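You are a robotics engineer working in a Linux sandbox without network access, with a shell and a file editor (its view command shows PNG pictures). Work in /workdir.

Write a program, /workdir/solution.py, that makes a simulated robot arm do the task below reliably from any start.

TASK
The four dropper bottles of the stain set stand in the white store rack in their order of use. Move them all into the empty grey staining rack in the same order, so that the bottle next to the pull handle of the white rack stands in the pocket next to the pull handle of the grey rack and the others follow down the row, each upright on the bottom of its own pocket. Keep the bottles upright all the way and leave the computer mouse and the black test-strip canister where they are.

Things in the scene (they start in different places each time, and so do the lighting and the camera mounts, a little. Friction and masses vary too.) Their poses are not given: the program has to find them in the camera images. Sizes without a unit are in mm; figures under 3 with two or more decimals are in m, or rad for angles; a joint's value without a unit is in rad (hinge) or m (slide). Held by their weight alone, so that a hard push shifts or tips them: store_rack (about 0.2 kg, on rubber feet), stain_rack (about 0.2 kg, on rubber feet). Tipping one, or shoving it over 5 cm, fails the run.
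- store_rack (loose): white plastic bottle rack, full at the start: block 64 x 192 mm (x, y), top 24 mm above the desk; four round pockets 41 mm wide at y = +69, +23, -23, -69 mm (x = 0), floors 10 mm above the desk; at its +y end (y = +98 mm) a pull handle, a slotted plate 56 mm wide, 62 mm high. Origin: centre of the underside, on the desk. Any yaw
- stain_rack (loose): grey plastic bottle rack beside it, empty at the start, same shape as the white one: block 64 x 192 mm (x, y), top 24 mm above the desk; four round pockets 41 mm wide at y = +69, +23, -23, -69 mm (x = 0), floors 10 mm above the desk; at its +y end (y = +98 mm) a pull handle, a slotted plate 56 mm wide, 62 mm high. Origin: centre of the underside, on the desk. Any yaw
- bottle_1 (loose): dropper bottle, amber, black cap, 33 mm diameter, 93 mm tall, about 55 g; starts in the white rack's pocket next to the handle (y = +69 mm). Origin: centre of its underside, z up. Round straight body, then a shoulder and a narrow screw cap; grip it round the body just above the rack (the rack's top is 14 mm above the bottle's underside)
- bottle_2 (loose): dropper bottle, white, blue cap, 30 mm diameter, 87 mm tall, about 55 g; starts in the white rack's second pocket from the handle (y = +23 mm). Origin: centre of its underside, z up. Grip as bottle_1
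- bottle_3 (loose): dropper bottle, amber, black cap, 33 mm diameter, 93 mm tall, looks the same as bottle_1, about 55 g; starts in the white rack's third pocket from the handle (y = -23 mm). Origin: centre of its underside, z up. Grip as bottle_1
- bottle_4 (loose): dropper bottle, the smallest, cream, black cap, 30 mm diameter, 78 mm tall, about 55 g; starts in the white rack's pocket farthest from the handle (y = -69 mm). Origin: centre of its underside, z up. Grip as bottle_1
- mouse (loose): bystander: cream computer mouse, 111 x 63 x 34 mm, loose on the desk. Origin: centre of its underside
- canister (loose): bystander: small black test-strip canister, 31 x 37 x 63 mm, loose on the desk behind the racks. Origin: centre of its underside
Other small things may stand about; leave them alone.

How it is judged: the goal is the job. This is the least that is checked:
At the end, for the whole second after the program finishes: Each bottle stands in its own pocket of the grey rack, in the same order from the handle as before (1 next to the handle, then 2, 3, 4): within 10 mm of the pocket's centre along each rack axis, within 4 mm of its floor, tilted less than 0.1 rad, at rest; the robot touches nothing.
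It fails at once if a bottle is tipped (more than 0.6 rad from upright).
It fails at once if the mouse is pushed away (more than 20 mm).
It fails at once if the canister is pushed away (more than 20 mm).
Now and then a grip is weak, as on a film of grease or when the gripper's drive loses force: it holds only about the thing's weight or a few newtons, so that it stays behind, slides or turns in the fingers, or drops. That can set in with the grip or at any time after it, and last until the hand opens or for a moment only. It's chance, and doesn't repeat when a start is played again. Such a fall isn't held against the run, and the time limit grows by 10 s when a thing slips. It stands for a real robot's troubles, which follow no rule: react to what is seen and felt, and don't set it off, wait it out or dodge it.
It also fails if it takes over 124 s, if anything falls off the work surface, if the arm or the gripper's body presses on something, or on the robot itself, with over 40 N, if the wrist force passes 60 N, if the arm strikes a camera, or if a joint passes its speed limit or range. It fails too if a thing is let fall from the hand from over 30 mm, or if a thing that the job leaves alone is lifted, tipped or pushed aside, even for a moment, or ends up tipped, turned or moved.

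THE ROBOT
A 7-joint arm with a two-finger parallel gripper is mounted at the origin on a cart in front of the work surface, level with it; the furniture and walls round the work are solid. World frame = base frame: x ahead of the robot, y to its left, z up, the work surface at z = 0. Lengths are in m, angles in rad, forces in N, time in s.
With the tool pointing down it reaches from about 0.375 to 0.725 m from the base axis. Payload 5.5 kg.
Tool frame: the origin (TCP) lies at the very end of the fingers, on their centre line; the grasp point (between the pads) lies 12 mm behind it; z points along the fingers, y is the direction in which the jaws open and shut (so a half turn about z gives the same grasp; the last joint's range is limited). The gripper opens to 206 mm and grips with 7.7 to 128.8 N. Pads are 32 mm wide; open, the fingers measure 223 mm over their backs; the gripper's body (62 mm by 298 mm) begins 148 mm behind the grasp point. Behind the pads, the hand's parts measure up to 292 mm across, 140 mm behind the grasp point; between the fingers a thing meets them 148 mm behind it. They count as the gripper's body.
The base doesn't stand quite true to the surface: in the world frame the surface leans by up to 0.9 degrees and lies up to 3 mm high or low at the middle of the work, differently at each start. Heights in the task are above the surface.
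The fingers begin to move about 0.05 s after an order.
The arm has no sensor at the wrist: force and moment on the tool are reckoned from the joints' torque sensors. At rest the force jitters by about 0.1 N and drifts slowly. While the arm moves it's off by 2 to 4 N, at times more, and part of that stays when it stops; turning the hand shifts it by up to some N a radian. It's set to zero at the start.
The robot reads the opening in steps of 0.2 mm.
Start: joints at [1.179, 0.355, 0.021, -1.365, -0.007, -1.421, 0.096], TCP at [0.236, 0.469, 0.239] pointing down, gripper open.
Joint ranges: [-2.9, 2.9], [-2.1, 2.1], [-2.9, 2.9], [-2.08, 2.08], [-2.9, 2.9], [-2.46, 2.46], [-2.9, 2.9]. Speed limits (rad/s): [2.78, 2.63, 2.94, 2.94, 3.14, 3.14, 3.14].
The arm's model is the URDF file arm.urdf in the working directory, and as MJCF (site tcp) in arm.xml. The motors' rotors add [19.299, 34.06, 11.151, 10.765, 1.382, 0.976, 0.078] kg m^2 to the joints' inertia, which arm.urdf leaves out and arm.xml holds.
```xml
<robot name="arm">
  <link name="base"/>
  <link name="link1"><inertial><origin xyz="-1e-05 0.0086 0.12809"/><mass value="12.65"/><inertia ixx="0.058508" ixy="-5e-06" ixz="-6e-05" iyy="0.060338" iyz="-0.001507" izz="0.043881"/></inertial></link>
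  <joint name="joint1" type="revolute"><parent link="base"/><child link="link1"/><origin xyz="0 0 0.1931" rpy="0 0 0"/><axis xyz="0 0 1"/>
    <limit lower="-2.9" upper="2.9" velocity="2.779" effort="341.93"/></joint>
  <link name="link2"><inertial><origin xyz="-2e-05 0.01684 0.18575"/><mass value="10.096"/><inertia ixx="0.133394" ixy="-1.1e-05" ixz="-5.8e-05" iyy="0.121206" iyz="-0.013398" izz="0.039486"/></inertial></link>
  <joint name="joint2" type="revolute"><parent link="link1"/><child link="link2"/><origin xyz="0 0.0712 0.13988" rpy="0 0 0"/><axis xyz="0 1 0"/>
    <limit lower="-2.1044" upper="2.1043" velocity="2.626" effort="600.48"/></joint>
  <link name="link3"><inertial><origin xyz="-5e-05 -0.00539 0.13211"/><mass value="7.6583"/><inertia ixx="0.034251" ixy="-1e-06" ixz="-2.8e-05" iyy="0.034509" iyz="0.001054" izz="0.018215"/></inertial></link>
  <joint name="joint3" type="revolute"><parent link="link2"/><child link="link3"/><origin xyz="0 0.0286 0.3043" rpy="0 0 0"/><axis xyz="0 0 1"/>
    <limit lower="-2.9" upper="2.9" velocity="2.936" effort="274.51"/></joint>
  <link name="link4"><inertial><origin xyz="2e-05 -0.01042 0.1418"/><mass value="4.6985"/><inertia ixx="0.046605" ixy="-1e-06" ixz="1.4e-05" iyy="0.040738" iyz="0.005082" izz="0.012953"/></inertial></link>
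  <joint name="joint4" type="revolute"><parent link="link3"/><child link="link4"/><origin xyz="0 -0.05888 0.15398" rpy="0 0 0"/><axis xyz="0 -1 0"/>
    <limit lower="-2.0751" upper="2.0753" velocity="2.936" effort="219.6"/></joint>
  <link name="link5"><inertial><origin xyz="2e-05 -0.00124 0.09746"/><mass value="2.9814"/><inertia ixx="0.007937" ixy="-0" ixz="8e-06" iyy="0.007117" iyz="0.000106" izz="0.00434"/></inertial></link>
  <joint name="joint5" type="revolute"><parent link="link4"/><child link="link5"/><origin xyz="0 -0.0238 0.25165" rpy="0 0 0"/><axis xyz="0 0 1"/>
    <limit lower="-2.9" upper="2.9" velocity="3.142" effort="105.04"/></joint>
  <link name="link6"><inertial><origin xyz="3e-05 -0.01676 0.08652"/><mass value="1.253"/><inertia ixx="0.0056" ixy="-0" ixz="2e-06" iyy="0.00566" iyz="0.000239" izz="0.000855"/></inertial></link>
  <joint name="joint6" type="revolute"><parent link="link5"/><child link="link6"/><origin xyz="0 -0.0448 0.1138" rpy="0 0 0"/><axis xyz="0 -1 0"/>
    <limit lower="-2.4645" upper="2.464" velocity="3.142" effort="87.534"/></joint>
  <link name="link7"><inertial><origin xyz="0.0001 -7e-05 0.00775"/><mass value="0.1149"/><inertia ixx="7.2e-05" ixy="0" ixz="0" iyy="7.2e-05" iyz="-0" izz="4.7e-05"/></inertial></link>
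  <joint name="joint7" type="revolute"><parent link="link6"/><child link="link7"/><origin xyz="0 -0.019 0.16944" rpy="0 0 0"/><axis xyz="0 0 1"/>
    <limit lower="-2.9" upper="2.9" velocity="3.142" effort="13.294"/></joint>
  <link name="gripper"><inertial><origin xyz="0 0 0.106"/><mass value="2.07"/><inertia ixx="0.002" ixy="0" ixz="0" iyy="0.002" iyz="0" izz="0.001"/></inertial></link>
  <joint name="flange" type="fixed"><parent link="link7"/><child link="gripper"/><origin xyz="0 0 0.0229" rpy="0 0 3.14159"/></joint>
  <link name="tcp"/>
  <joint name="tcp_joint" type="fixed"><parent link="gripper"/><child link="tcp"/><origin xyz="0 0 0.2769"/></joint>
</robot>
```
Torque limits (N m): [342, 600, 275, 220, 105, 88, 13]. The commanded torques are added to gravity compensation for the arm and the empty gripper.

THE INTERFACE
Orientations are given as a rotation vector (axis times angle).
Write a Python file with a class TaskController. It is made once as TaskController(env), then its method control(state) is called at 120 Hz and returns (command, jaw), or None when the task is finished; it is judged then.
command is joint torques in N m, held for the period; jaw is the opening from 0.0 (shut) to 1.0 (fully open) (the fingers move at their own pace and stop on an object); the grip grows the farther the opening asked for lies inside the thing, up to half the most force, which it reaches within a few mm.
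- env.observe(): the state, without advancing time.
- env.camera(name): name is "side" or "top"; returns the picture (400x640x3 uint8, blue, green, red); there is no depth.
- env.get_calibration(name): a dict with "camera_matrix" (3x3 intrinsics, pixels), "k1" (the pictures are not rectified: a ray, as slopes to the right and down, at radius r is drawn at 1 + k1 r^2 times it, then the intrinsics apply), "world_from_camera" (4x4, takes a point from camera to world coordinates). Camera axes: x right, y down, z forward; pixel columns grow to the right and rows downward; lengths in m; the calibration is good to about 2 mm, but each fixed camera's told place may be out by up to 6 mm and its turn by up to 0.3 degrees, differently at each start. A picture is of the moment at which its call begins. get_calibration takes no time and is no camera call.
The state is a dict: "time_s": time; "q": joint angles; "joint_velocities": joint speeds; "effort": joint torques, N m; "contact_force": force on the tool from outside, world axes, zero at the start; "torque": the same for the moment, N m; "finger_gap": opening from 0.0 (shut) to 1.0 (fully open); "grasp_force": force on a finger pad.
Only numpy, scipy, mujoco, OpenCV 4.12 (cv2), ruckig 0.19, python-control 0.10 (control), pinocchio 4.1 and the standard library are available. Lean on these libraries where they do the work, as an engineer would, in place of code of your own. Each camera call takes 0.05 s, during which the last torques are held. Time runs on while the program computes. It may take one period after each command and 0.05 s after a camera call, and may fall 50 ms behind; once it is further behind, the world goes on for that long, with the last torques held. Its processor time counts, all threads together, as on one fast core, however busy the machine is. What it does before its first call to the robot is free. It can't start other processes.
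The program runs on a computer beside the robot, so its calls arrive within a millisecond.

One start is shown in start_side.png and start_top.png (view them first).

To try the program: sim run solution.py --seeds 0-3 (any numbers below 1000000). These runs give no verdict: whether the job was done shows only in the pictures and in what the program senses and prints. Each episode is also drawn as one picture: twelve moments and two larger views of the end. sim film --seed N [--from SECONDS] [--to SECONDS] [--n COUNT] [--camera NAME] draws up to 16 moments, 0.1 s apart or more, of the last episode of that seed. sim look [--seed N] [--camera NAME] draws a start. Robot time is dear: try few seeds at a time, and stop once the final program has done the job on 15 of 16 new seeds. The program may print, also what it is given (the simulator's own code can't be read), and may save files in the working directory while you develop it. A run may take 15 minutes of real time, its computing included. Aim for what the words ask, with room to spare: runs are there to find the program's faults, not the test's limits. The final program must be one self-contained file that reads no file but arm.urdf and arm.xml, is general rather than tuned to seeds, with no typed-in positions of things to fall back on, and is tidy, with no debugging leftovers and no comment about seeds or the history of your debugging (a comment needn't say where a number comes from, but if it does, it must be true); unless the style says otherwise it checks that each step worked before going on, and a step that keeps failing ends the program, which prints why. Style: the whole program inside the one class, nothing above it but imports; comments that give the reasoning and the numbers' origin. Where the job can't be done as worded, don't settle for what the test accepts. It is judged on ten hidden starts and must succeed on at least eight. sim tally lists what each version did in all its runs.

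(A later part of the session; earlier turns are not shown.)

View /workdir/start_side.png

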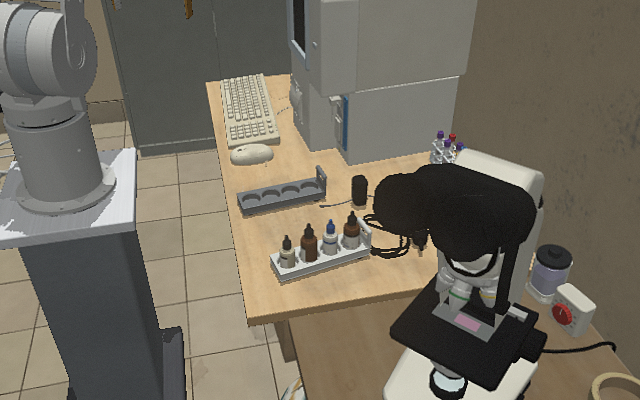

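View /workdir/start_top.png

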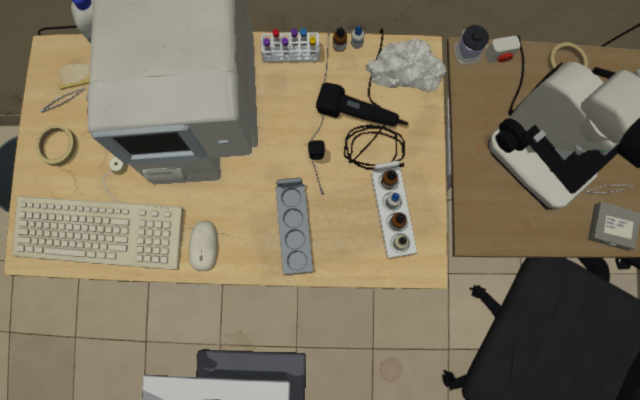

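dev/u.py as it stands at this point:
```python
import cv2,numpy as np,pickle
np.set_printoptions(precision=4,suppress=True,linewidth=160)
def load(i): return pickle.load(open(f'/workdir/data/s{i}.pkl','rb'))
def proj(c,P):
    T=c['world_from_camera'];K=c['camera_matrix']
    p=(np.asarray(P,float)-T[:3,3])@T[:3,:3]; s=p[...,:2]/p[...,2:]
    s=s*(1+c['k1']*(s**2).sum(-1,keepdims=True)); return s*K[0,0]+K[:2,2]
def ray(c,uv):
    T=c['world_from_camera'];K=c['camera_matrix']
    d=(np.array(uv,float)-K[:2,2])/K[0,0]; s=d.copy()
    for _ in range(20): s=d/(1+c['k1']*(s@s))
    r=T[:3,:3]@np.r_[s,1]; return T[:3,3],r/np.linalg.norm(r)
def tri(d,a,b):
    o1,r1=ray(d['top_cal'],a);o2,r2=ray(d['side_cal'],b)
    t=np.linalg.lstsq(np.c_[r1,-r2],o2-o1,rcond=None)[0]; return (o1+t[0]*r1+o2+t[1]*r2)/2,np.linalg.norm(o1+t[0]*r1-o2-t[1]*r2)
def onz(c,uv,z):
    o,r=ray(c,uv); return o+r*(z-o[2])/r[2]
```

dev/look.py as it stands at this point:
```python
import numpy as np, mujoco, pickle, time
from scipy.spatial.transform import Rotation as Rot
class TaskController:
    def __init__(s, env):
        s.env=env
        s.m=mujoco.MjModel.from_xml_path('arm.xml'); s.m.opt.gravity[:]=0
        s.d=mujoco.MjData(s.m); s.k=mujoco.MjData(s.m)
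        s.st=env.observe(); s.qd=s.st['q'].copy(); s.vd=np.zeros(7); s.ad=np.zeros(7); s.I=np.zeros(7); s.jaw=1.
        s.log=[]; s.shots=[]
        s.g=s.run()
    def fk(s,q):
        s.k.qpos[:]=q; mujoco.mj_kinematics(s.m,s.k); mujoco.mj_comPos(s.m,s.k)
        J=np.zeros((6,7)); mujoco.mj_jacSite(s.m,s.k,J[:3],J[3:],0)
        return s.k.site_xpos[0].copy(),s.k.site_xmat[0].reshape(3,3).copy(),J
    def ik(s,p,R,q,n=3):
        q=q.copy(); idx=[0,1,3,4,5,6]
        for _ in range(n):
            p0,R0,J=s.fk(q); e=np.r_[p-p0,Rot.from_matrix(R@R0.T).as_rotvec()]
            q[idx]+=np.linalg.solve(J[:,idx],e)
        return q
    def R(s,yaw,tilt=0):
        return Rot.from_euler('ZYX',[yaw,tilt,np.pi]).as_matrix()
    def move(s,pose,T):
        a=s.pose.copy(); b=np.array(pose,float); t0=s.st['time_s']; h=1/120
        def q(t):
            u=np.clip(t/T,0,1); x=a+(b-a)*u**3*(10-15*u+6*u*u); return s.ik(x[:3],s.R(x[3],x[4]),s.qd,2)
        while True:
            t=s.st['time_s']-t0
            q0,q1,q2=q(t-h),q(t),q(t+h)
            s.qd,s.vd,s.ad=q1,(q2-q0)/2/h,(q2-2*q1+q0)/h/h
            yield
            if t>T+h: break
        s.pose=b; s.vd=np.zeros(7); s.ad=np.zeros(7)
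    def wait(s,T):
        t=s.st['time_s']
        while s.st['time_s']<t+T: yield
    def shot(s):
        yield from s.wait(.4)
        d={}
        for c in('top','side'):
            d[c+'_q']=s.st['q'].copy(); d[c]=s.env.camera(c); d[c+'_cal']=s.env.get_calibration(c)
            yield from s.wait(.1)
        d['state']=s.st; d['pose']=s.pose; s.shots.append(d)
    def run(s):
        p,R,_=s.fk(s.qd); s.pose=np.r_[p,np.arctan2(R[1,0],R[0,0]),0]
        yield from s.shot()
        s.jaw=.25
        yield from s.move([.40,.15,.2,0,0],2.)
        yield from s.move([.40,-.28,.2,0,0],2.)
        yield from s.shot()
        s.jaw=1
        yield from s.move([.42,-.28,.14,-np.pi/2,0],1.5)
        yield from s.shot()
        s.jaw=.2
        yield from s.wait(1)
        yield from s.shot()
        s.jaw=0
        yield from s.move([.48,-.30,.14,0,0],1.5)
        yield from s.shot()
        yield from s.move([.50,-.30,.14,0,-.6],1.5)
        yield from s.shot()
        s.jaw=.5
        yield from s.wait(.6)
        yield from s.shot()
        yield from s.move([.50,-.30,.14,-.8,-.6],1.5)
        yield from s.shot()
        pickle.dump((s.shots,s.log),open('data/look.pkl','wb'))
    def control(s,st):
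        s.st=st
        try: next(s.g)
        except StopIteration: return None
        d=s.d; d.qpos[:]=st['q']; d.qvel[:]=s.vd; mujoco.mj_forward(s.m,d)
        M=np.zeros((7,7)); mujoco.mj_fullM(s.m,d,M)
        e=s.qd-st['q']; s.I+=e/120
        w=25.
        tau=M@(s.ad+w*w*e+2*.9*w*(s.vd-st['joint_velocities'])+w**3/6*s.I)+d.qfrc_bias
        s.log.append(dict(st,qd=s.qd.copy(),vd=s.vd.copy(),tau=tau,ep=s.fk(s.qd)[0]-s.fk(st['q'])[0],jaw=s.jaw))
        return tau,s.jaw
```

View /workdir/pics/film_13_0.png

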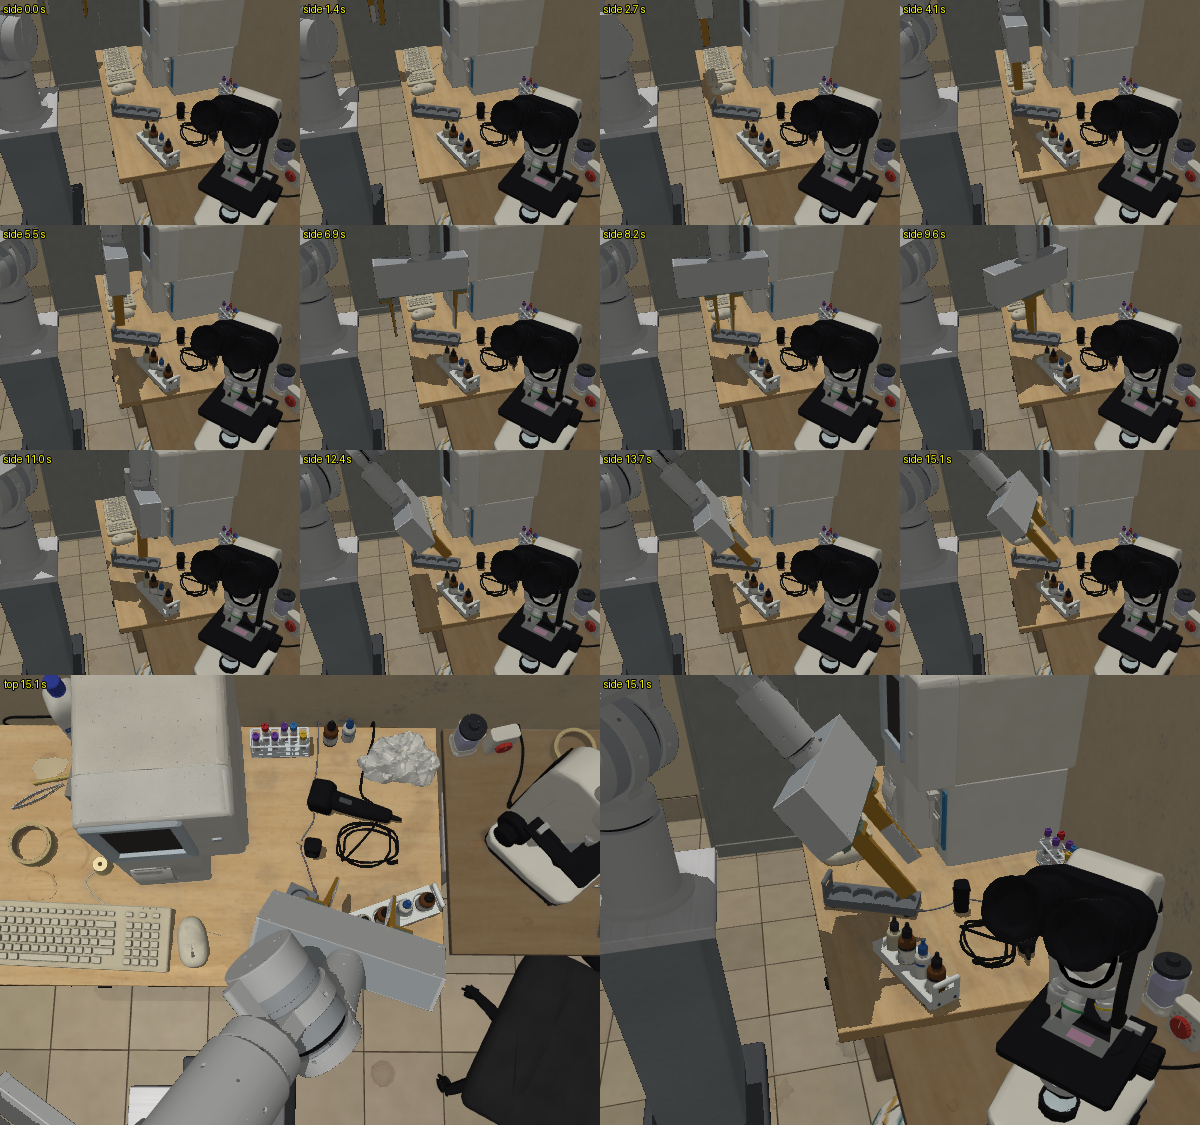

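```bash
cd /workdir; python3 - <<'E'
s=open('dev/look.py').read()
a=s.index("        yield from s.shot()\n        s.jaw=.25"); b=s.index("    def control")
s=s[:a]+'''        yield from s.shot()
        s.jaw=.25
        yield from s.move([.42,.15,.2,0,0],2.)
        yield from s.move([.42,-.2,.13,0,0],2.)
        yield from s.shot()
        s.jaw=1
        yield from s.move([.42,-.28,.13,-np.pi/2,0],1.6)
        yield from s.shot()
        s.jaw=.16
        yield from s.move([.42,-.40,.13,-1.4,0],1.5)
        yield from s.shot()
        yield from s.move([.55,-.38,.13,-.7,0],1.5)
        yield from s.shot()
        yield from s.move([.55,-.32,.13,0,0],1.5)
        yield from s.shot()
        yield from s.move([.48,-.25,.13,0.8,0],1.5)
        yield from s.shot()
        s.jaw=0
        yield from s.move([.55,-.30,.13,0,-.35],1.5)
        yield from s.shot()
        s.jaw=.5
        yield from s.move([.5,-.33,.13,-1.4,0],1.6)
        yield from s.shot()
        s.jaw=1
        yield from s.move([.45,-.33,.13,-1.0,0],1.2)
        yield from s.shot()
'''+s[b:]
s=s.replace("s.shots.append(d)","s.shots.append(d)\n        if len(s.shots) in (5,10): pickle.dump((s.shots,s.log),open('data/look.pkl','wb'))")
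open('dev/look.py','w').write(s)
E
sim run dev/look.py --seeds 0; python3 -c "import matplotlib"; cd dev;python3 -c "
from u import *
S,L=pickle.load(open('../data/look.pkl','rb'))
cv2.imwrite('../m.png',np.vstack([np.hstack([s['top'][:,130:560],s['side'][:,100:530],t['top'][:,130:560],t['side'][:,100:530]]) for s,t in zip(S[::2],S[1::2])]))
for l in L[::24]: print('%.2f'%l['time_s'],(l['ep']*1e3).round(2),((l['qd']-l['q'])*1e3).round(1),l['contact_force'].round(1),'%.3f'%l['finger_gap'],l['grasp_force'],l['tau'].round(1))
"
```

View /workdir/m.png

```text
seed 0: ran (23.55 s, 0.14 s of it while the program computed)
  peaks (forces smoothed over 0.04 s; joint_speed as a share of its limit): {'wrist_N': 1.39, 'joint_speed': 0.66}
seed 0 drawn, picture: /workdir/pics/film_14_0.png
1 run
0.00 [0. 0. 0.] [0. 0. 0. 0. 0. 0. 0.] [0. 0. 0.] 1.000 0.0 [ 0.6  0.4  0.3 -0.  -0.  -0.  -0. ]
0.20 [-0.  0.  0.] [ 0. -0.  0.  0. -0. -0.  0.] [-0.1 -0.  -0.1] 1.000 0.0 [ 0.3 -0.1  0.4  0.   0.   0.   0. ]
0.40 [-0.  0.  0.] [-0.  0.  0.  0. -0. -0.  0.] [ 0. -0. -0.] 1.000 0.0 [-0.7  0.3 -0.1  0.1 -0.  -0.   0. ]
0.70 [0.39 0.1  0.12] [-0.5 -1.1 -0.  -1.3 -0.1  1.7  0.8] [-0.6  0.7 -0.2] 0.973 0.0 [-28.8 -45.3  -2.4 -15.4  -0.7   2.    0.1]
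0.90 [1.09 1.58 0.05] [-0.9 -0.5 -0.  -0.5  0.1  4.6  8.1] [-0.7  2.  -0.4] 0.742 0.0 [-37.  -52.9  -2.8 -20.9  -0.5   5.4   0.6]
1.10 [ 0.21  0.73 -0.03] [-0.4 -0.2 -0.  -0.3  0.7  1.9  3.6] [-0.6  1.5 -0.9] 0.494 0.0 [-42.6 -51.6  -3.1 -19.4   0.4   5.2   0.6]
1.30 [-0.42  0.48 -0.09] [-0.3 -0.1  0.  -0.1  1.6  0.6  1.2] [-0.9  1.   0.4] 0.270 0.0 [-43.6 -36.8  -2.2 -12.8   2.5   5.1   0.6]
1.50 [-0.81  0.65 -0.15] [-0.3 -0.   0.  -0.   2.5  0.2  0.4] [ 1.6  1.6 -0.8] 0.251 0.0 [-38.9 -20.7  -1.2  -6.    5.1   5.1   0.6]
1.70 [-0.4   0.39 -0.08] [-0.2  0.1  0.   0.1  1.4 -0.  -0.1] [ 1.4 -2.  -0.6] 0.250 0.0 [-25.9 -12.    0.1  -3.1   5.1   5.    0.5]
1.90 [-0.11  0.1  -0.06] [-0.   0.2  0.   0.1  0.3 -0.2 -0.3] [ 4.4 -3.5 -1.7] 0.250 0.0 [-9.   1.1  1.8 -3.6  5.2  4.9  0.5]
2.10 [-0.17 -0.03 -0.71] [ 0.2  1.9  0.1  0.4 -0.1 -0.3 -0.3] [ 3.5 -3.9 -1.7] 0.250 0.0 [ 1.5 35.4  3.  -2.   5.3  4.8  0.5]
2.30 [0.72 0.35 0.4 ] [ 0.2  0.7  0.1  2.  -0.3 -0.6 -0.3] [ 2.9 -2.9 -0.7] 0.250 0.0 [ 2.7 25.5  3.1 10.1  4.8  4.8  0.5]
2.50 [0.28 0.06 0.19] [ 0.2  0.2  0.   0.7 -0.4 -0.3 -0.3] [ 4.2 -4.3 -2.1] 0.250 0.0 [-7.7 27.4  3.1  8.9  4.3  4.8  0.5]
2.70 [ 0.05 -0.12  0.06] [ 0.1 -0.1  0.   0.  -0.4 -0.1 -0.6] [ 4.1 -3.7 -1.8] 0.250 0.0 [-26.1  19.5   1.6   1.8   3.7   5.    0.4]
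2.90 [-0.47 -0.42  0.22] [ -0.1  -2.    0.   -2.   -0.3   0.6 -14. ] [ 5.2 -3.  -0.7] 0.250 0.0 [-40.2 -43.9  -0.3 -17.5   3.3   5.2  -0.7]
3.10 [-0.1  -0.17  0.12] [-0.2 -0.9  0.  -0.8 -0.1  0.4 -9.5] [ 5.6 -2.2 -0.7] 0.250 0.0 [-46.9 -33.5  -0.2 -15.3   3.3   5.3  -0.7]
3.30 [ 0.01 -0.02  0.01] [-0.2 -0.2  0.  -0.2  0.2  0.3 -3.3] [ 3.5 -2.5 -1.5] 0.250 0.0 [-47.  -21.    0.2 -10.3   3.6   5.3  -0.7]
3.50 [-0.07 -0.   -0.35] [-0.2  0.8  0.   0.   0.2  0.1 -1.4] [ 3.4 -1.8 -0.6] 0.250 0.0 [-38.3  54.9   1.3  -4.5   3.8   5.3  -0.7]
3.70 [-0.2  -0.12 -0.63] [-0.1  1.7  0.   0.2 -0.3 -0.1 -0.6] [ 4.4 -3.3 -1. ] 0.250 0.0 [-21.1  50.7   2.5  -2.5   3.4   5.   -0.7]
3.90 [ 0.88 -0.57  0.51] [ 0.1  0.6  0.   2.1 -1.1 -0.7  0.1] [ 4.3 -4.2 -1. ] 0.250 0.0 [-7.2 38.   3.2 15.9  1.9  4.8 -0.6]
4.10 [ 0.17 -0.83  0.31] [ 0.2  0.2  0.   0.8 -2.1 -0.5  0.7] [ 4.4 -4.6 -1.1] 0.250 0.0 [ 1.4 23.6  3.5  9.2 -0.2  4.7 -0.5]
4.30 [-0.22 -1.    0.22] [ 0.2  0.   0.   0.2 -2.8 -0.3  1. ] [ 5.6 -4.7 -2.4] 0.250 0.0 [ 1.3 16.6  3.3  6.6 -2.7  4.7 -0.5]
4.50 [-0.34 -1.08  0.19] [ 0.3 -0.1  0.  -0.  -3.  -0.2  0.9] [ 4.4 -4.6 -1.1] 0.250 0.0 [-6.8 21.8  2.7  7.3 -5.3  4.8 -0.5]
4.70 [-0.16 -0.41  0.09] [ 0.2 -0.1  0.  -0.  -1.3 -0.1  0.8] [ 3.8 -3.8 -0.7] 0.250 0.0 [-16.4  31.6   2.1   9.7  -5.    4.8  -0.5]
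4.90 [-0.05 -0.02  0.03] [ 0.2 -0.1  0.  -0.  -0.3 -0.1  0.8] [ 3.8 -3.9 -1. ] 0.250 0.0 [-14.5  30.5   2.4   9.7  -5.    4.7  -0.5]
5.15 [-0.03  0.06  0.02] [ 0.2 -0.   0.  -0.  -0.1 -0.1  0.8] [ 3.7 -4.  -1.1] 0.250 0.0 [-12.7  30.4   2.6   9.4  -5.1   4.7  -0.4]
5.40 [-0.18 -0.1  -0.02] [-0.2  0.1  0.   0.  -0.1 -0.3  9.2] [ 3.9 -3.5 -0.9] 0.318 0.0 [-24.7  36.5   1.6  11.7  -5.4   4.2   0.8]
5.60 [-0.96  0.17  0.03] [-0.2  0.   0.   0.1 -0.2 -2.2 12.5] [ 3.6 -3.  -0.4] 0.559 0.0 [-27.   38.4   1.7  12.8  -5.7   1.5   1. ]
5.80 [-2.87  1.1   0.04] [-0.1  0.   0.   0.2  0.  -6.8  5.9] [ 3.8 -4.4 -1.3] 0.808 0.0 [-25.5  39.7   1.   12.3  -5.   -5.3   1. ]
6.00 [-1.97  0.91  0.02] [-0.1  0.   0.   0.2  0.2 -4.8  2.8] [ 4.8 -6.2 -1.5] 0.991 0.0 [-20.8  36.8   1.5  11.5  -5.1  -5.    0.9]
6.20 [-0.54  0.28  0.01] [-0.   0.   0.   0.1  0.  -1.4  0.4] [  4.3 -10.5  -0.8] 1.000 0.0 [-16.6  32.    1.7   9.5  -5.   -4.9   0.7]
6.40 [-0.1   0.08  0.01] [ 0.  -0.   0.   0.   0.  -0.3 -1.3] [  1.6 -11.8  -0.3] 1.000 0.0 [-12.2  26.8   2.2   7.6  -5.   -4.9   0.5]
6.60 [0.01 0.02 0.  ] [ 0.  -0.   0.  -0.  -0.   0.  -2.4] [  0.  -12.   -0.3] 1.000 0.0 [-11.4  24.4   2.3   6.9  -5.   -4.9   0.4]
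6.80 [0.03 0.02 0.  ] [ 0.1 -0.   0.  -0.  -0.   0.1 -2.3] [ -1.  -10.3  -1.2] 1.000 0.0 [-14.9  30.2   1.8   8.8  -5.   -4.9   0.4]
7.00 [0.02 0.01 0.  ] [ 0.  -0.   0.  -0.  -0.   0.1 -2.1] [ -1.  -10.1  -1.3] 1.000 0.0 [-18.2  30.6   1.8   9.3  -5.1  -4.8   0.4]
7.20 [0.02 0.02 0.  ] [ 0.1 -0.   0.  -0.  -0.   0.1 -2.1] [ -1.  -10.1  -1.3] 1.000 0.0 [-16.9  30.5   1.9   9.1  -5.1  -4.8   0.3]
7.50 [0.02 0.02 0.  ] [ 0.  -0.   0.  -0.  -0.   0.  -2.1] [ -0.9 -10.3  -1.3] 1.000 0.0 [-19.8  33.8   1.5  10.8  -5.1  -4.8   0.2]
7.70 [-0.08 -0.05  0.01] [ -0.1   0.   -0.    0.1  -0.1  -0.2 -11.3] [-0.  -9.3 -1.7] 0.835 0.0 [-30.   44.5   0.8  15.9  -5.5  -5.   -0.7]
7.90 [-0.09 -0.16  0.01] [-0.1  0.1 -0.   0.1 -0.3 -0.1 -7.9] [  0.8 -10.   -0.5] 0.587 0.0 [-29.8  48.5   1.1  16.9  -5.5  -5.1  -0.6]
8.10 [ 0.02  0.07 -0.02] [-0.1  0.1 -0.   0.1  0.3 -0.1 -2.6] [  1.1 -10.   -0.8] 0.339 0.0 [-24.   44.1   1.3  15.4  -5.2  -5.2  -0.6]
8.30 [ 0.01  0.04 -0.01] [ 0.   0.  -0.   0.1  0.1 -0.1 -0.8] [ -0.1 -11.6   0.3] 0.167 0.0 [-16.2  33.5   1.3  11.3  -5.   -5.2  -0.6]
8.50 [0.04 0.02 0.01] [ 0.  -0.  -0.   0.   0.   0.   0.1] [  1.8 -11.1  -0.7] 0.160 0.0 [-11.   23.7   1.7   5.9  -4.9  -5.   -0.5]
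8.70 [0.05 0.01 0.  ] [ 0.1 -0.  -0.  -0.1  0.   0.1  0.5] [  0.2 -11.8  -0.4] 0.160 0.0 [-9.3 17.1  1.8  2.6 -4.9 -4.8 -0.5]
8.90 [ 0.06 -0.02  0.01] [ 0.1 -0.1 -0.  -0.1 -0.   0.2  0.7] [  0.9 -11.   -0.9] 0.160 0.0 [-13.7  23.6   1.2   6.3  -5.   -4.8  -0.5]
9.10 [ 0.04 -0.02  0.01] [ 0.1 -0.1 -0.  -0.1 -0.   0.2  0.6] [  0.8 -10.9  -0.7] 0.160 0.0 [-17.8  32.3   1.2   9.3  -5.1  -4.8  -0.5]
9.30 [ 0.04 -0.02  0.  ] [ 0.1 -0.1 -0.  -0.1 -0.   0.2  0.6] [  0.8 -11.   -0.6] 0.160 0.0 [-17.2  30.8   0.6   9.1  -5.1  -4.7  -0.5]
9.60 [ 0.04 -0.01 -0.  ] [ 0.1 -0.1 -0.  -0.1 -0.   0.2  0.6] [  0.8 -11.   -0.7] 0.160 0.0 [-16.1  29.7   0.9   8.3  -5.1  -4.6  -0.4]
9.80 [ 0.62  0.89 -0.01] [ 1.9  0.1 -0.   0.1 -0.1 -0.5 -1.1] [  0.1 -12.3  -0.3] 0.160 0.0 [31.6 46.8  4.5 17.7 -4.4 -5.  -0.6]
10.00 [0.26 0.35 0.01] [ 1.   0.1 -0.   0.1 -0.4 -0.3 -1.2] [ -1.1 -13.2  -1. ] 0.160 0.0 [27.5 52.9  4.6 20.  -5.  -5.3 -0.7]
10.20 [-0.04  0.01  0.02] [ 0.3  0.1 -0.   0.1 -0.4 -0.3 -1.1] [  0.3 -11.9  -1.9] 0.160 0.0 [23.9 49.7  3.8 18.4 -4.9 -5.4 -0.7]
10.40 [ 0.    0.06 -0.  ] [ 0.1  0.1 -0.   0.1  0.1 -0.2 -0.7] [ 2.9 -9.1 -0.7] 0.160 0.0 [17.6 37.8  3.1 12.9 -5.1 -5.5 -0.6]
10.60 [-0.01 -0.01  0.  ] [-0.   0.  -0.1  0.   0.  -0.   0.1] [ 3.8 -9.8 -0. ] 0.160 0.0 [12.8 24.5  2.2  5.3 -5.2 -5.2 -0.5]
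10.80 [ 0.02 -0.07  0.02] [-0.  -0.1 -0.1 -0.1  0.   0.2  0.8] [ 3.7 -8.7 -0.1] 0.160 0.0 [11.2 14.6  1.1 -0.3 -5.2 -4.8 -0.5]
11.00 [ 0.05 -0.08  0.01] [-0.  -0.1 -0.1 -0.2  0.   0.3  1.1] [ 4.2 -7.9 -1.8] 0.160 0.0 [14.3 19.6  1.3  3.5 -5.1 -4.7 -0.5]
11.20 [ 0.05 -0.08  0.01] [-0.1 -0.1 -0.  -0.1  0.   0.3  1. ] [ 3.5 -8.4 -1.7] 0.160 0.0 [18.1 32.2  1.3  9.6 -5.  -4.8 -0.5]
11.40 [ 0.05 -0.07  0.01] [-0.  -0.1 -0.  -0.1  0.   0.3  1. ] [ 3.3 -8.4 -1.6] 0.160 0.0 [16.9 29.2  0.9  8.9 -5.1 -4.6 -0.4]
11.70 [ 0.05 -0.07  0.01] [-0.  -0.1 -0.  -0.1  0.   0.3  1. ] [ 3.4 -8.4 -1.8] 0.160 0.0 [17.2 28.7  0.7  8.  -5.  -4.4 -0.4]
11.95 [ 0.2  -0.09  0.45] [ 0.  -1.9 -0.  -2.2  0.1  2.3 -1.6] [ 5.6 -9.  -1.6] 0.160 0.0 [ 22.7 -49.    0.4 -16.1  -4.9  -1.5  -0.7]
12.15 [ 3.31 -1.77  0.25] [ 0.  -1.1 -0.  -1.2  0.2  8.9 -1.5] [ 5.3 -8.9 -1.2] 0.160 0.0 [ 23.3 -39.3   0.7 -14.   -4.6   5.9  -0.7]
12.35 [ 1.67 -0.7   0.04] [ 0.  -0.3 -0.  -0.4  0.4  4.2 -1.3] [ 3.4 -6.6  0.6] 0.160 0.0 [ 21.4 -36.6   0.7 -12.   -4.1   5.   -0.7]
12.55 [ 0.56  0.05 -0.01] [ 0.  -0.1 -0.  -0.1  0.7  1.1 -0.7] [ 5.4 -6.  -0.1] 0.160 0.0 [ 18.5 -31.8  -0.2  -9.2  -3.5   5.   -0.6]
12.75 [ 0.25  0.31 -0.05] [-0.  -0.  -0.   0.   0.9  0.2  0.2] [ 4.4 -4.2  0.2] 0.160 0.0 [ 15.1 -27.5  -0.   -7.   -2.7   4.9  -0.5]
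12.95 [ 0.18  0.41 -0.06] [-0.   0.  -0.   0.   1.1 -0.   1. ] [ 4.9 -6.1 -0.3] 0.160 0.0 [ 13.4 -27.   -0.4  -6.7  -1.8   4.8  -0.4]
13.15 [ 0.17  0.43 -0.06] [-0.   0.  -0.   0.1  1.1 -0.1  1.2] [ 5.5 -5.  -0.1] 0.160 0.0 [ 16.2 -29.7  -0.1  -8.2  -0.8   4.8  -0.5]
13.35 [ 0.16  0.43 -0.07] [-0.   0.  -0.   0.1  1.1 -0.1  1.1] [ 5.  -5.3  0. ] 0.160 0.0 [ 17.9 -31.6  -0.1  -9.8   0.1   4.8  -0.5]
13.55 [ 0.16  0.43 -0.06] [-0.   0.  -0.   0.1  1.1 -0.1  1.1] [ 5.  -5.3 -0. ] 0.160 0.0 [ 17.9 -31.8  -0.1  -9.5   1.    4.8  -0.4]
13.85 [ 0.17  0.43 -0.07] [-0.   0.  -0.   0.1  1.1 -0.1  1.1] [ 5.  -5.3 -0. ] 0.160 0.0 [ 17.  -30.1  -0.2  -9.3   1.9   4.7  -0.4]
14.05 [ 0.27  0.45 -0.05] [ 0.  -0.1 -0.  -0.1  1.2  0.2 -1.9] [ 5.1 -4.5 -0.3] 0.160 0.0 [ 21.1 -51.8  -0.3 -20.2   3.1   5.2  -0.7]
14.25 [ 0.31  0.58 -0.08] [-0.  -0.1 -0.  -0.1  1.5  0.3 -1.9] [ 5.  -3.9 -0.3] 0.160 0.0 [ 22.  -55.2   0.  -21.1   4.6   5.4  -0.8]
14.45 [ 0.32  0.56 -0.07] [ 0.  -0.1 -0.  -0.1  1.5  0.3 -1.6] [ 4.2 -3.9 -0.9] 0.160 0.0 [ 21.  -46.4  -0.1 -15.6   5.1   5.3  -0.8]
14.65 [ 0.08  0.13 -0.02] [ 0.  -0.  -0.  -0.1  0.4  0.1 -0.9] [ 4.  -1.7 -2.4] 0.160 0.0 [ 18.1 -33.3  -0.6  -9.1   5.    5.2  -0.7]
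14.85 [0.01 0.05 0.  ] [ 0.   0.  -0.   0.   0.1 -0.   0.1] [ 2.4 -1.4 -1.1] 0.160 0.0 [ 16.2 -21.7  -0.6  -3.5   5.    5.   -0.6]
15.05 [-0.02  0.03 -0.  ] [ 0.   0.1 -0.   0.1  0.  -0.2  1.1] [ 0.9 -1.2  0.4] 0.160 0.0 [ 14.8 -15.9  -0.7  -1.6   5.    4.9  -0.4]
15.25 [-0.05  0.01 -0.01] [-0.   0.1 -0.   0.1  0.  -0.2  1.5] [ 0.7 -1.2  0.3] 0.160 0.0 [ 15.3 -21.3  -0.9  -5.2   5.    4.8  -0.4]
15.45 [-0.05  0.01 -0.  ] [-0.   0.1 -0.   0.1  0.  -0.2  1.3] [ 1.  -1.7  0.1] 0.160 0.0 [ 17.9 -31.2  -0.6  -9.6   5.1   4.8  -0.5]
15.65 [-0.05  0.02 -0.01] [-0.   0.1 -0.   0.1  0.  -0.2  1.3] [ 1.  -1.8  0.1] 0.160 0.0 [ 18.1 -29.1  -0.7  -8.8   5.1   4.7  -0.4]
15.95 [-0.05  0.01 -0.01] [-0.   0.1 -0.   0.1  0.  -0.2  1.3] [ 1.  -1.6  0.1] 0.160 0.0 [ 17.2 -27.7  -0.8  -8.6   5.1   4.5  -0.4]
16.15 [ 0.48 -1.12  0.01] [-2.   1.1 -0.   1.8  0.6  0.2  5.9] [ 0.5 -0.7 -0.9] 0.054 0.0 [-38.2  33.9  -4.2  16.8   6.1   5.7   0.3]
16.35 [ 0.15 -0.48 -0.37] [-1.1  1.4 -0.   1.2  0.5 -0.1 11.7] [-1.4 -0.6  0.9] 0.002 0.0 [-33.8  30.3  -4.1   8.8   6.6   5.6   0.7]
16.55 [ 0.08 -0.06  0.  ] [-0.4 -0.1 -0.  -0.2  0.5  0.5  4.3] [ 2.3  0.8 -0.1] 0.002 0.0 [-21.9 -37.4  -4.2 -18.7   6.2   6.7   0.7]
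16.75 [-0.23  0.13  0.31] [-0.1 -1.7  0.  -1.9  0.2  1.2  1.5] [ 2.2 -1.4  0. ] 0.002 0.0 [ -8.3 -50.1  -3.2 -21.6   5.4   6.9   0.7]
16.95 [ 0.02 -0.05  0.11] [ 0.  -0.6  0.  -0.7 -0.1  0.8  0.4] [ 2.8 -4.8 -0.3] 0.002 0.0 [ -5.3 -31.8  -2.7 -10.5   4.6   5.9   0.6]
17.15 [-0.1   0.03 -0.01] [ 0.1 -0.1  0.  -0.2 -0.3 -0.  -0.3] [ 2.9 -3.4  1.6] 0.002 0.0 [-14.3 -19.8  -3.6  -1.1   4.5   4.3   0.5]
17.35 [ 0.05  0.7  -0.09] [ 1.2  0.   0.   0.1 -0.5 -0.7 -1. ] [ 3.8 -4.8  1. ] 0.002 0.0 [  5.6 -22.9  -2.2  -2.2   4.8   4.    0.4]
17.55 [ 0.1   0.81 -0.1 ] [ 1.3  0.1  0.   0.1 -0.5 -0.8 -1. ] [ 3.6 -5.5  0.6] 0.002 0.0 [ 20.4 -30.7  -1.1  -9.8   4.9   4.6   0.5]
17.75 [-0.13  0.39 -0.1 ] [ 0.6  0.1  0.   0.1 -0.5 -0.8 -1. ] [ 3.  -5.2  0.4] 0.002 0.0 [ 17.9 -29.8  -1.1  -9.1   4.5   4.2   0.4]
18.00 [-0.26  0.15 -0.1 ] [ 0.1  0.1  0.   0.1 -0.5 -0.8 -1. ] [ 3.2 -5.   0.6] 0.002 0.0 [ 17.6 -28.9  -1.2  -8.5   4.1   3.8   0.4]
18.25 [-0.98 -1.81 -0.06] [ 0.2 -0.1  0.  -0.1 -6.3  0.5  1.8] [ 2.5 -5.3  0.4] 0.079 0.0 [ 35.  -38.8  -2.2 -12.8  -8.9   5.5   0.9]
18.45 [-0.72 -1.68  0.06] [ 0.2 -0.   0.  -0.1 -5.6  0.6  3.6] [ 4.5 -5.6  2.5] 0.322 0.0 [ 36.8 -23.8  -1.8  -5.5  -8.8   4.2   1.2]
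18.65 [-3.72  1.28 -1.52] [  0.2   2.2   0.    2.6  -2.4 -11.4   4. ] [ 4.2 -4.6  1. ] 0.494 0.0 [12.9 79.5 -2.  32.8 -5.6 -8.8  1.1]
18.85 [-2.17  0.78 -0.68] [ 0.   1.2 -0.   1.4 -0.2 -6.4  1.5] [ 5.6 -8.5  0.3] 0.500 0.0 [-8.  62.5 -3.6 26.6 -2.6 -7.5  0.8]
19.05 [-0.89  0.27 -0.35] [-2.2  0.4 -0.1  0.5  3.1 -1.9 -1.2] [ 6.3 -9.3 -0.7] 0.500 0.0 [-42.1  25.1  -6.3   6.5   3.1  -5.5   0.6]
19.25 [ 1.05  2.37 -0.55] [-1.3  0.  -0.   0.1  7.9  0.3 -2.3] [  3.1 -10.3  -0.1] 0.500 0.0 [-16.    9.3  -3.5  -3.3   5.6  -4.4   0.5]
19.45 [ 0.65  0.62 -0.14] [-0.3 -0.1 -0.  -0.2  2.4  0.9 -2.4] [  2.  -11.9  -1. ] 0.500 0.0 [-5.9 14.7 -3.2  0.4  4.6 -4.2  0.4]
19.65 [ 0.3  -0.   -0.02] [-0.  -0.1 -0.  -0.2  0.4  0.8 -1.9] [  2.9 -10.2   0.3] 0.500 0.0 [-13.9  28.   -3.7   7.2   4.8  -4.6   0.5]
19.85 [ 0.23 -0.11 -0.  ] [ 0.  -0.1 -0.  -0.2  0.   0.7 -1.7] [  2.8 -10.2   0.3] 0.500 0.0 [-17.7  31.4  -3.9   8.8   5.   -4.4   0.4]
20.05 [ 0.23 -0.12 -0.  ] [ 0.  -0.1 -0.  -0.2 -0.   0.7 -1.7] [  2.8 -10.2   0.3] 0.500 0.0 [-17.4  28.4  -4.1   8.1   5.1  -4.    0.4]
20.35 [ 0.23 -0.12 -0.  ] [ 0.  -0.1 -0.  -0.2 -0.   0.7 -1.7] [  2.9 -10.1   0.4] 0.500 0.0 [-17.6  25.8  -4.5   5.7   5.   -3.5   0.3]
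20.55 [ 0.68 -0.42  0.45] [ -0.1  -2.   -0.   -2.2   0.    3.5 -13.8] [  4.5 -11.4  -0.5] 0.655 0.0 [-22.2 -53.1  -5.7 -18.1   5.    0.9  -0.8]
20.75 [ 2.91 -1.51  0.15] [-0.1 -0.9 -0.  -1.1  0.3  8.  -7.9] [  2.1 -11.    0.8] 0.902 0.0 [-21.3 -42.4  -5.3 -15.1   5.4   5.4  -0.8]
20.95 [ 1.01 -0.61  0.03] [-0.  -0.3 -0.  -0.3  0.   2.8 -2.6] [  2.6 -10.5  -1.5] 0.998 0.0 [-18.7 -32.   -4.9 -10.4   5.    5.   -0.6]
21.15 [ 0.2  -0.21  0.02] [-0.  -0.1 -0.  -0.1 -0.2  0.6 -0.2] [  3.2 -10.7  -0. ] 1.000 0.0 [-15.7 -23.8  -4.8  -5.4   5.1   4.9  -0.5]
21.35 [ 0.01 -0.03 -0.  ] [ 0.   0.  -0.   0.  -0.1  0.   1. ] [ 2.5 -9.5  0.6] 1.000 0.0 [-13.8 -20.7  -4.5  -4.4   5.2   4.8  -0.4]
21.55 [-0.02 -0.01  0.01] [ 0.   0.  -0.   0.1 -0.  -0.1  1.1] [ 3.5 -8.5 -0.3] 1.000 0.0 [-17.4 -32.4  -5.1  -9.4   5.    4.9  -0.5]
21.75 [-0.01 -0.01  0.01] [ 0.   0.  -0.   0.1 -0.  -0.1  1.2] [ 3.5 -8.4 -0.4] 1.000 0.0 [-17.8 -31.8  -5.1  -9.2   5.    4.8  -0.4]
21.95 [-0.02 -0.    0.01] [ 0.   0.  -0.   0.1 -0.  -0.1  1.1] [ 3.5 -8.5 -0.4] 1.000 0.0 [-17.8 -30.8  -5.2  -8.8   5.    4.8  -0.4]
```

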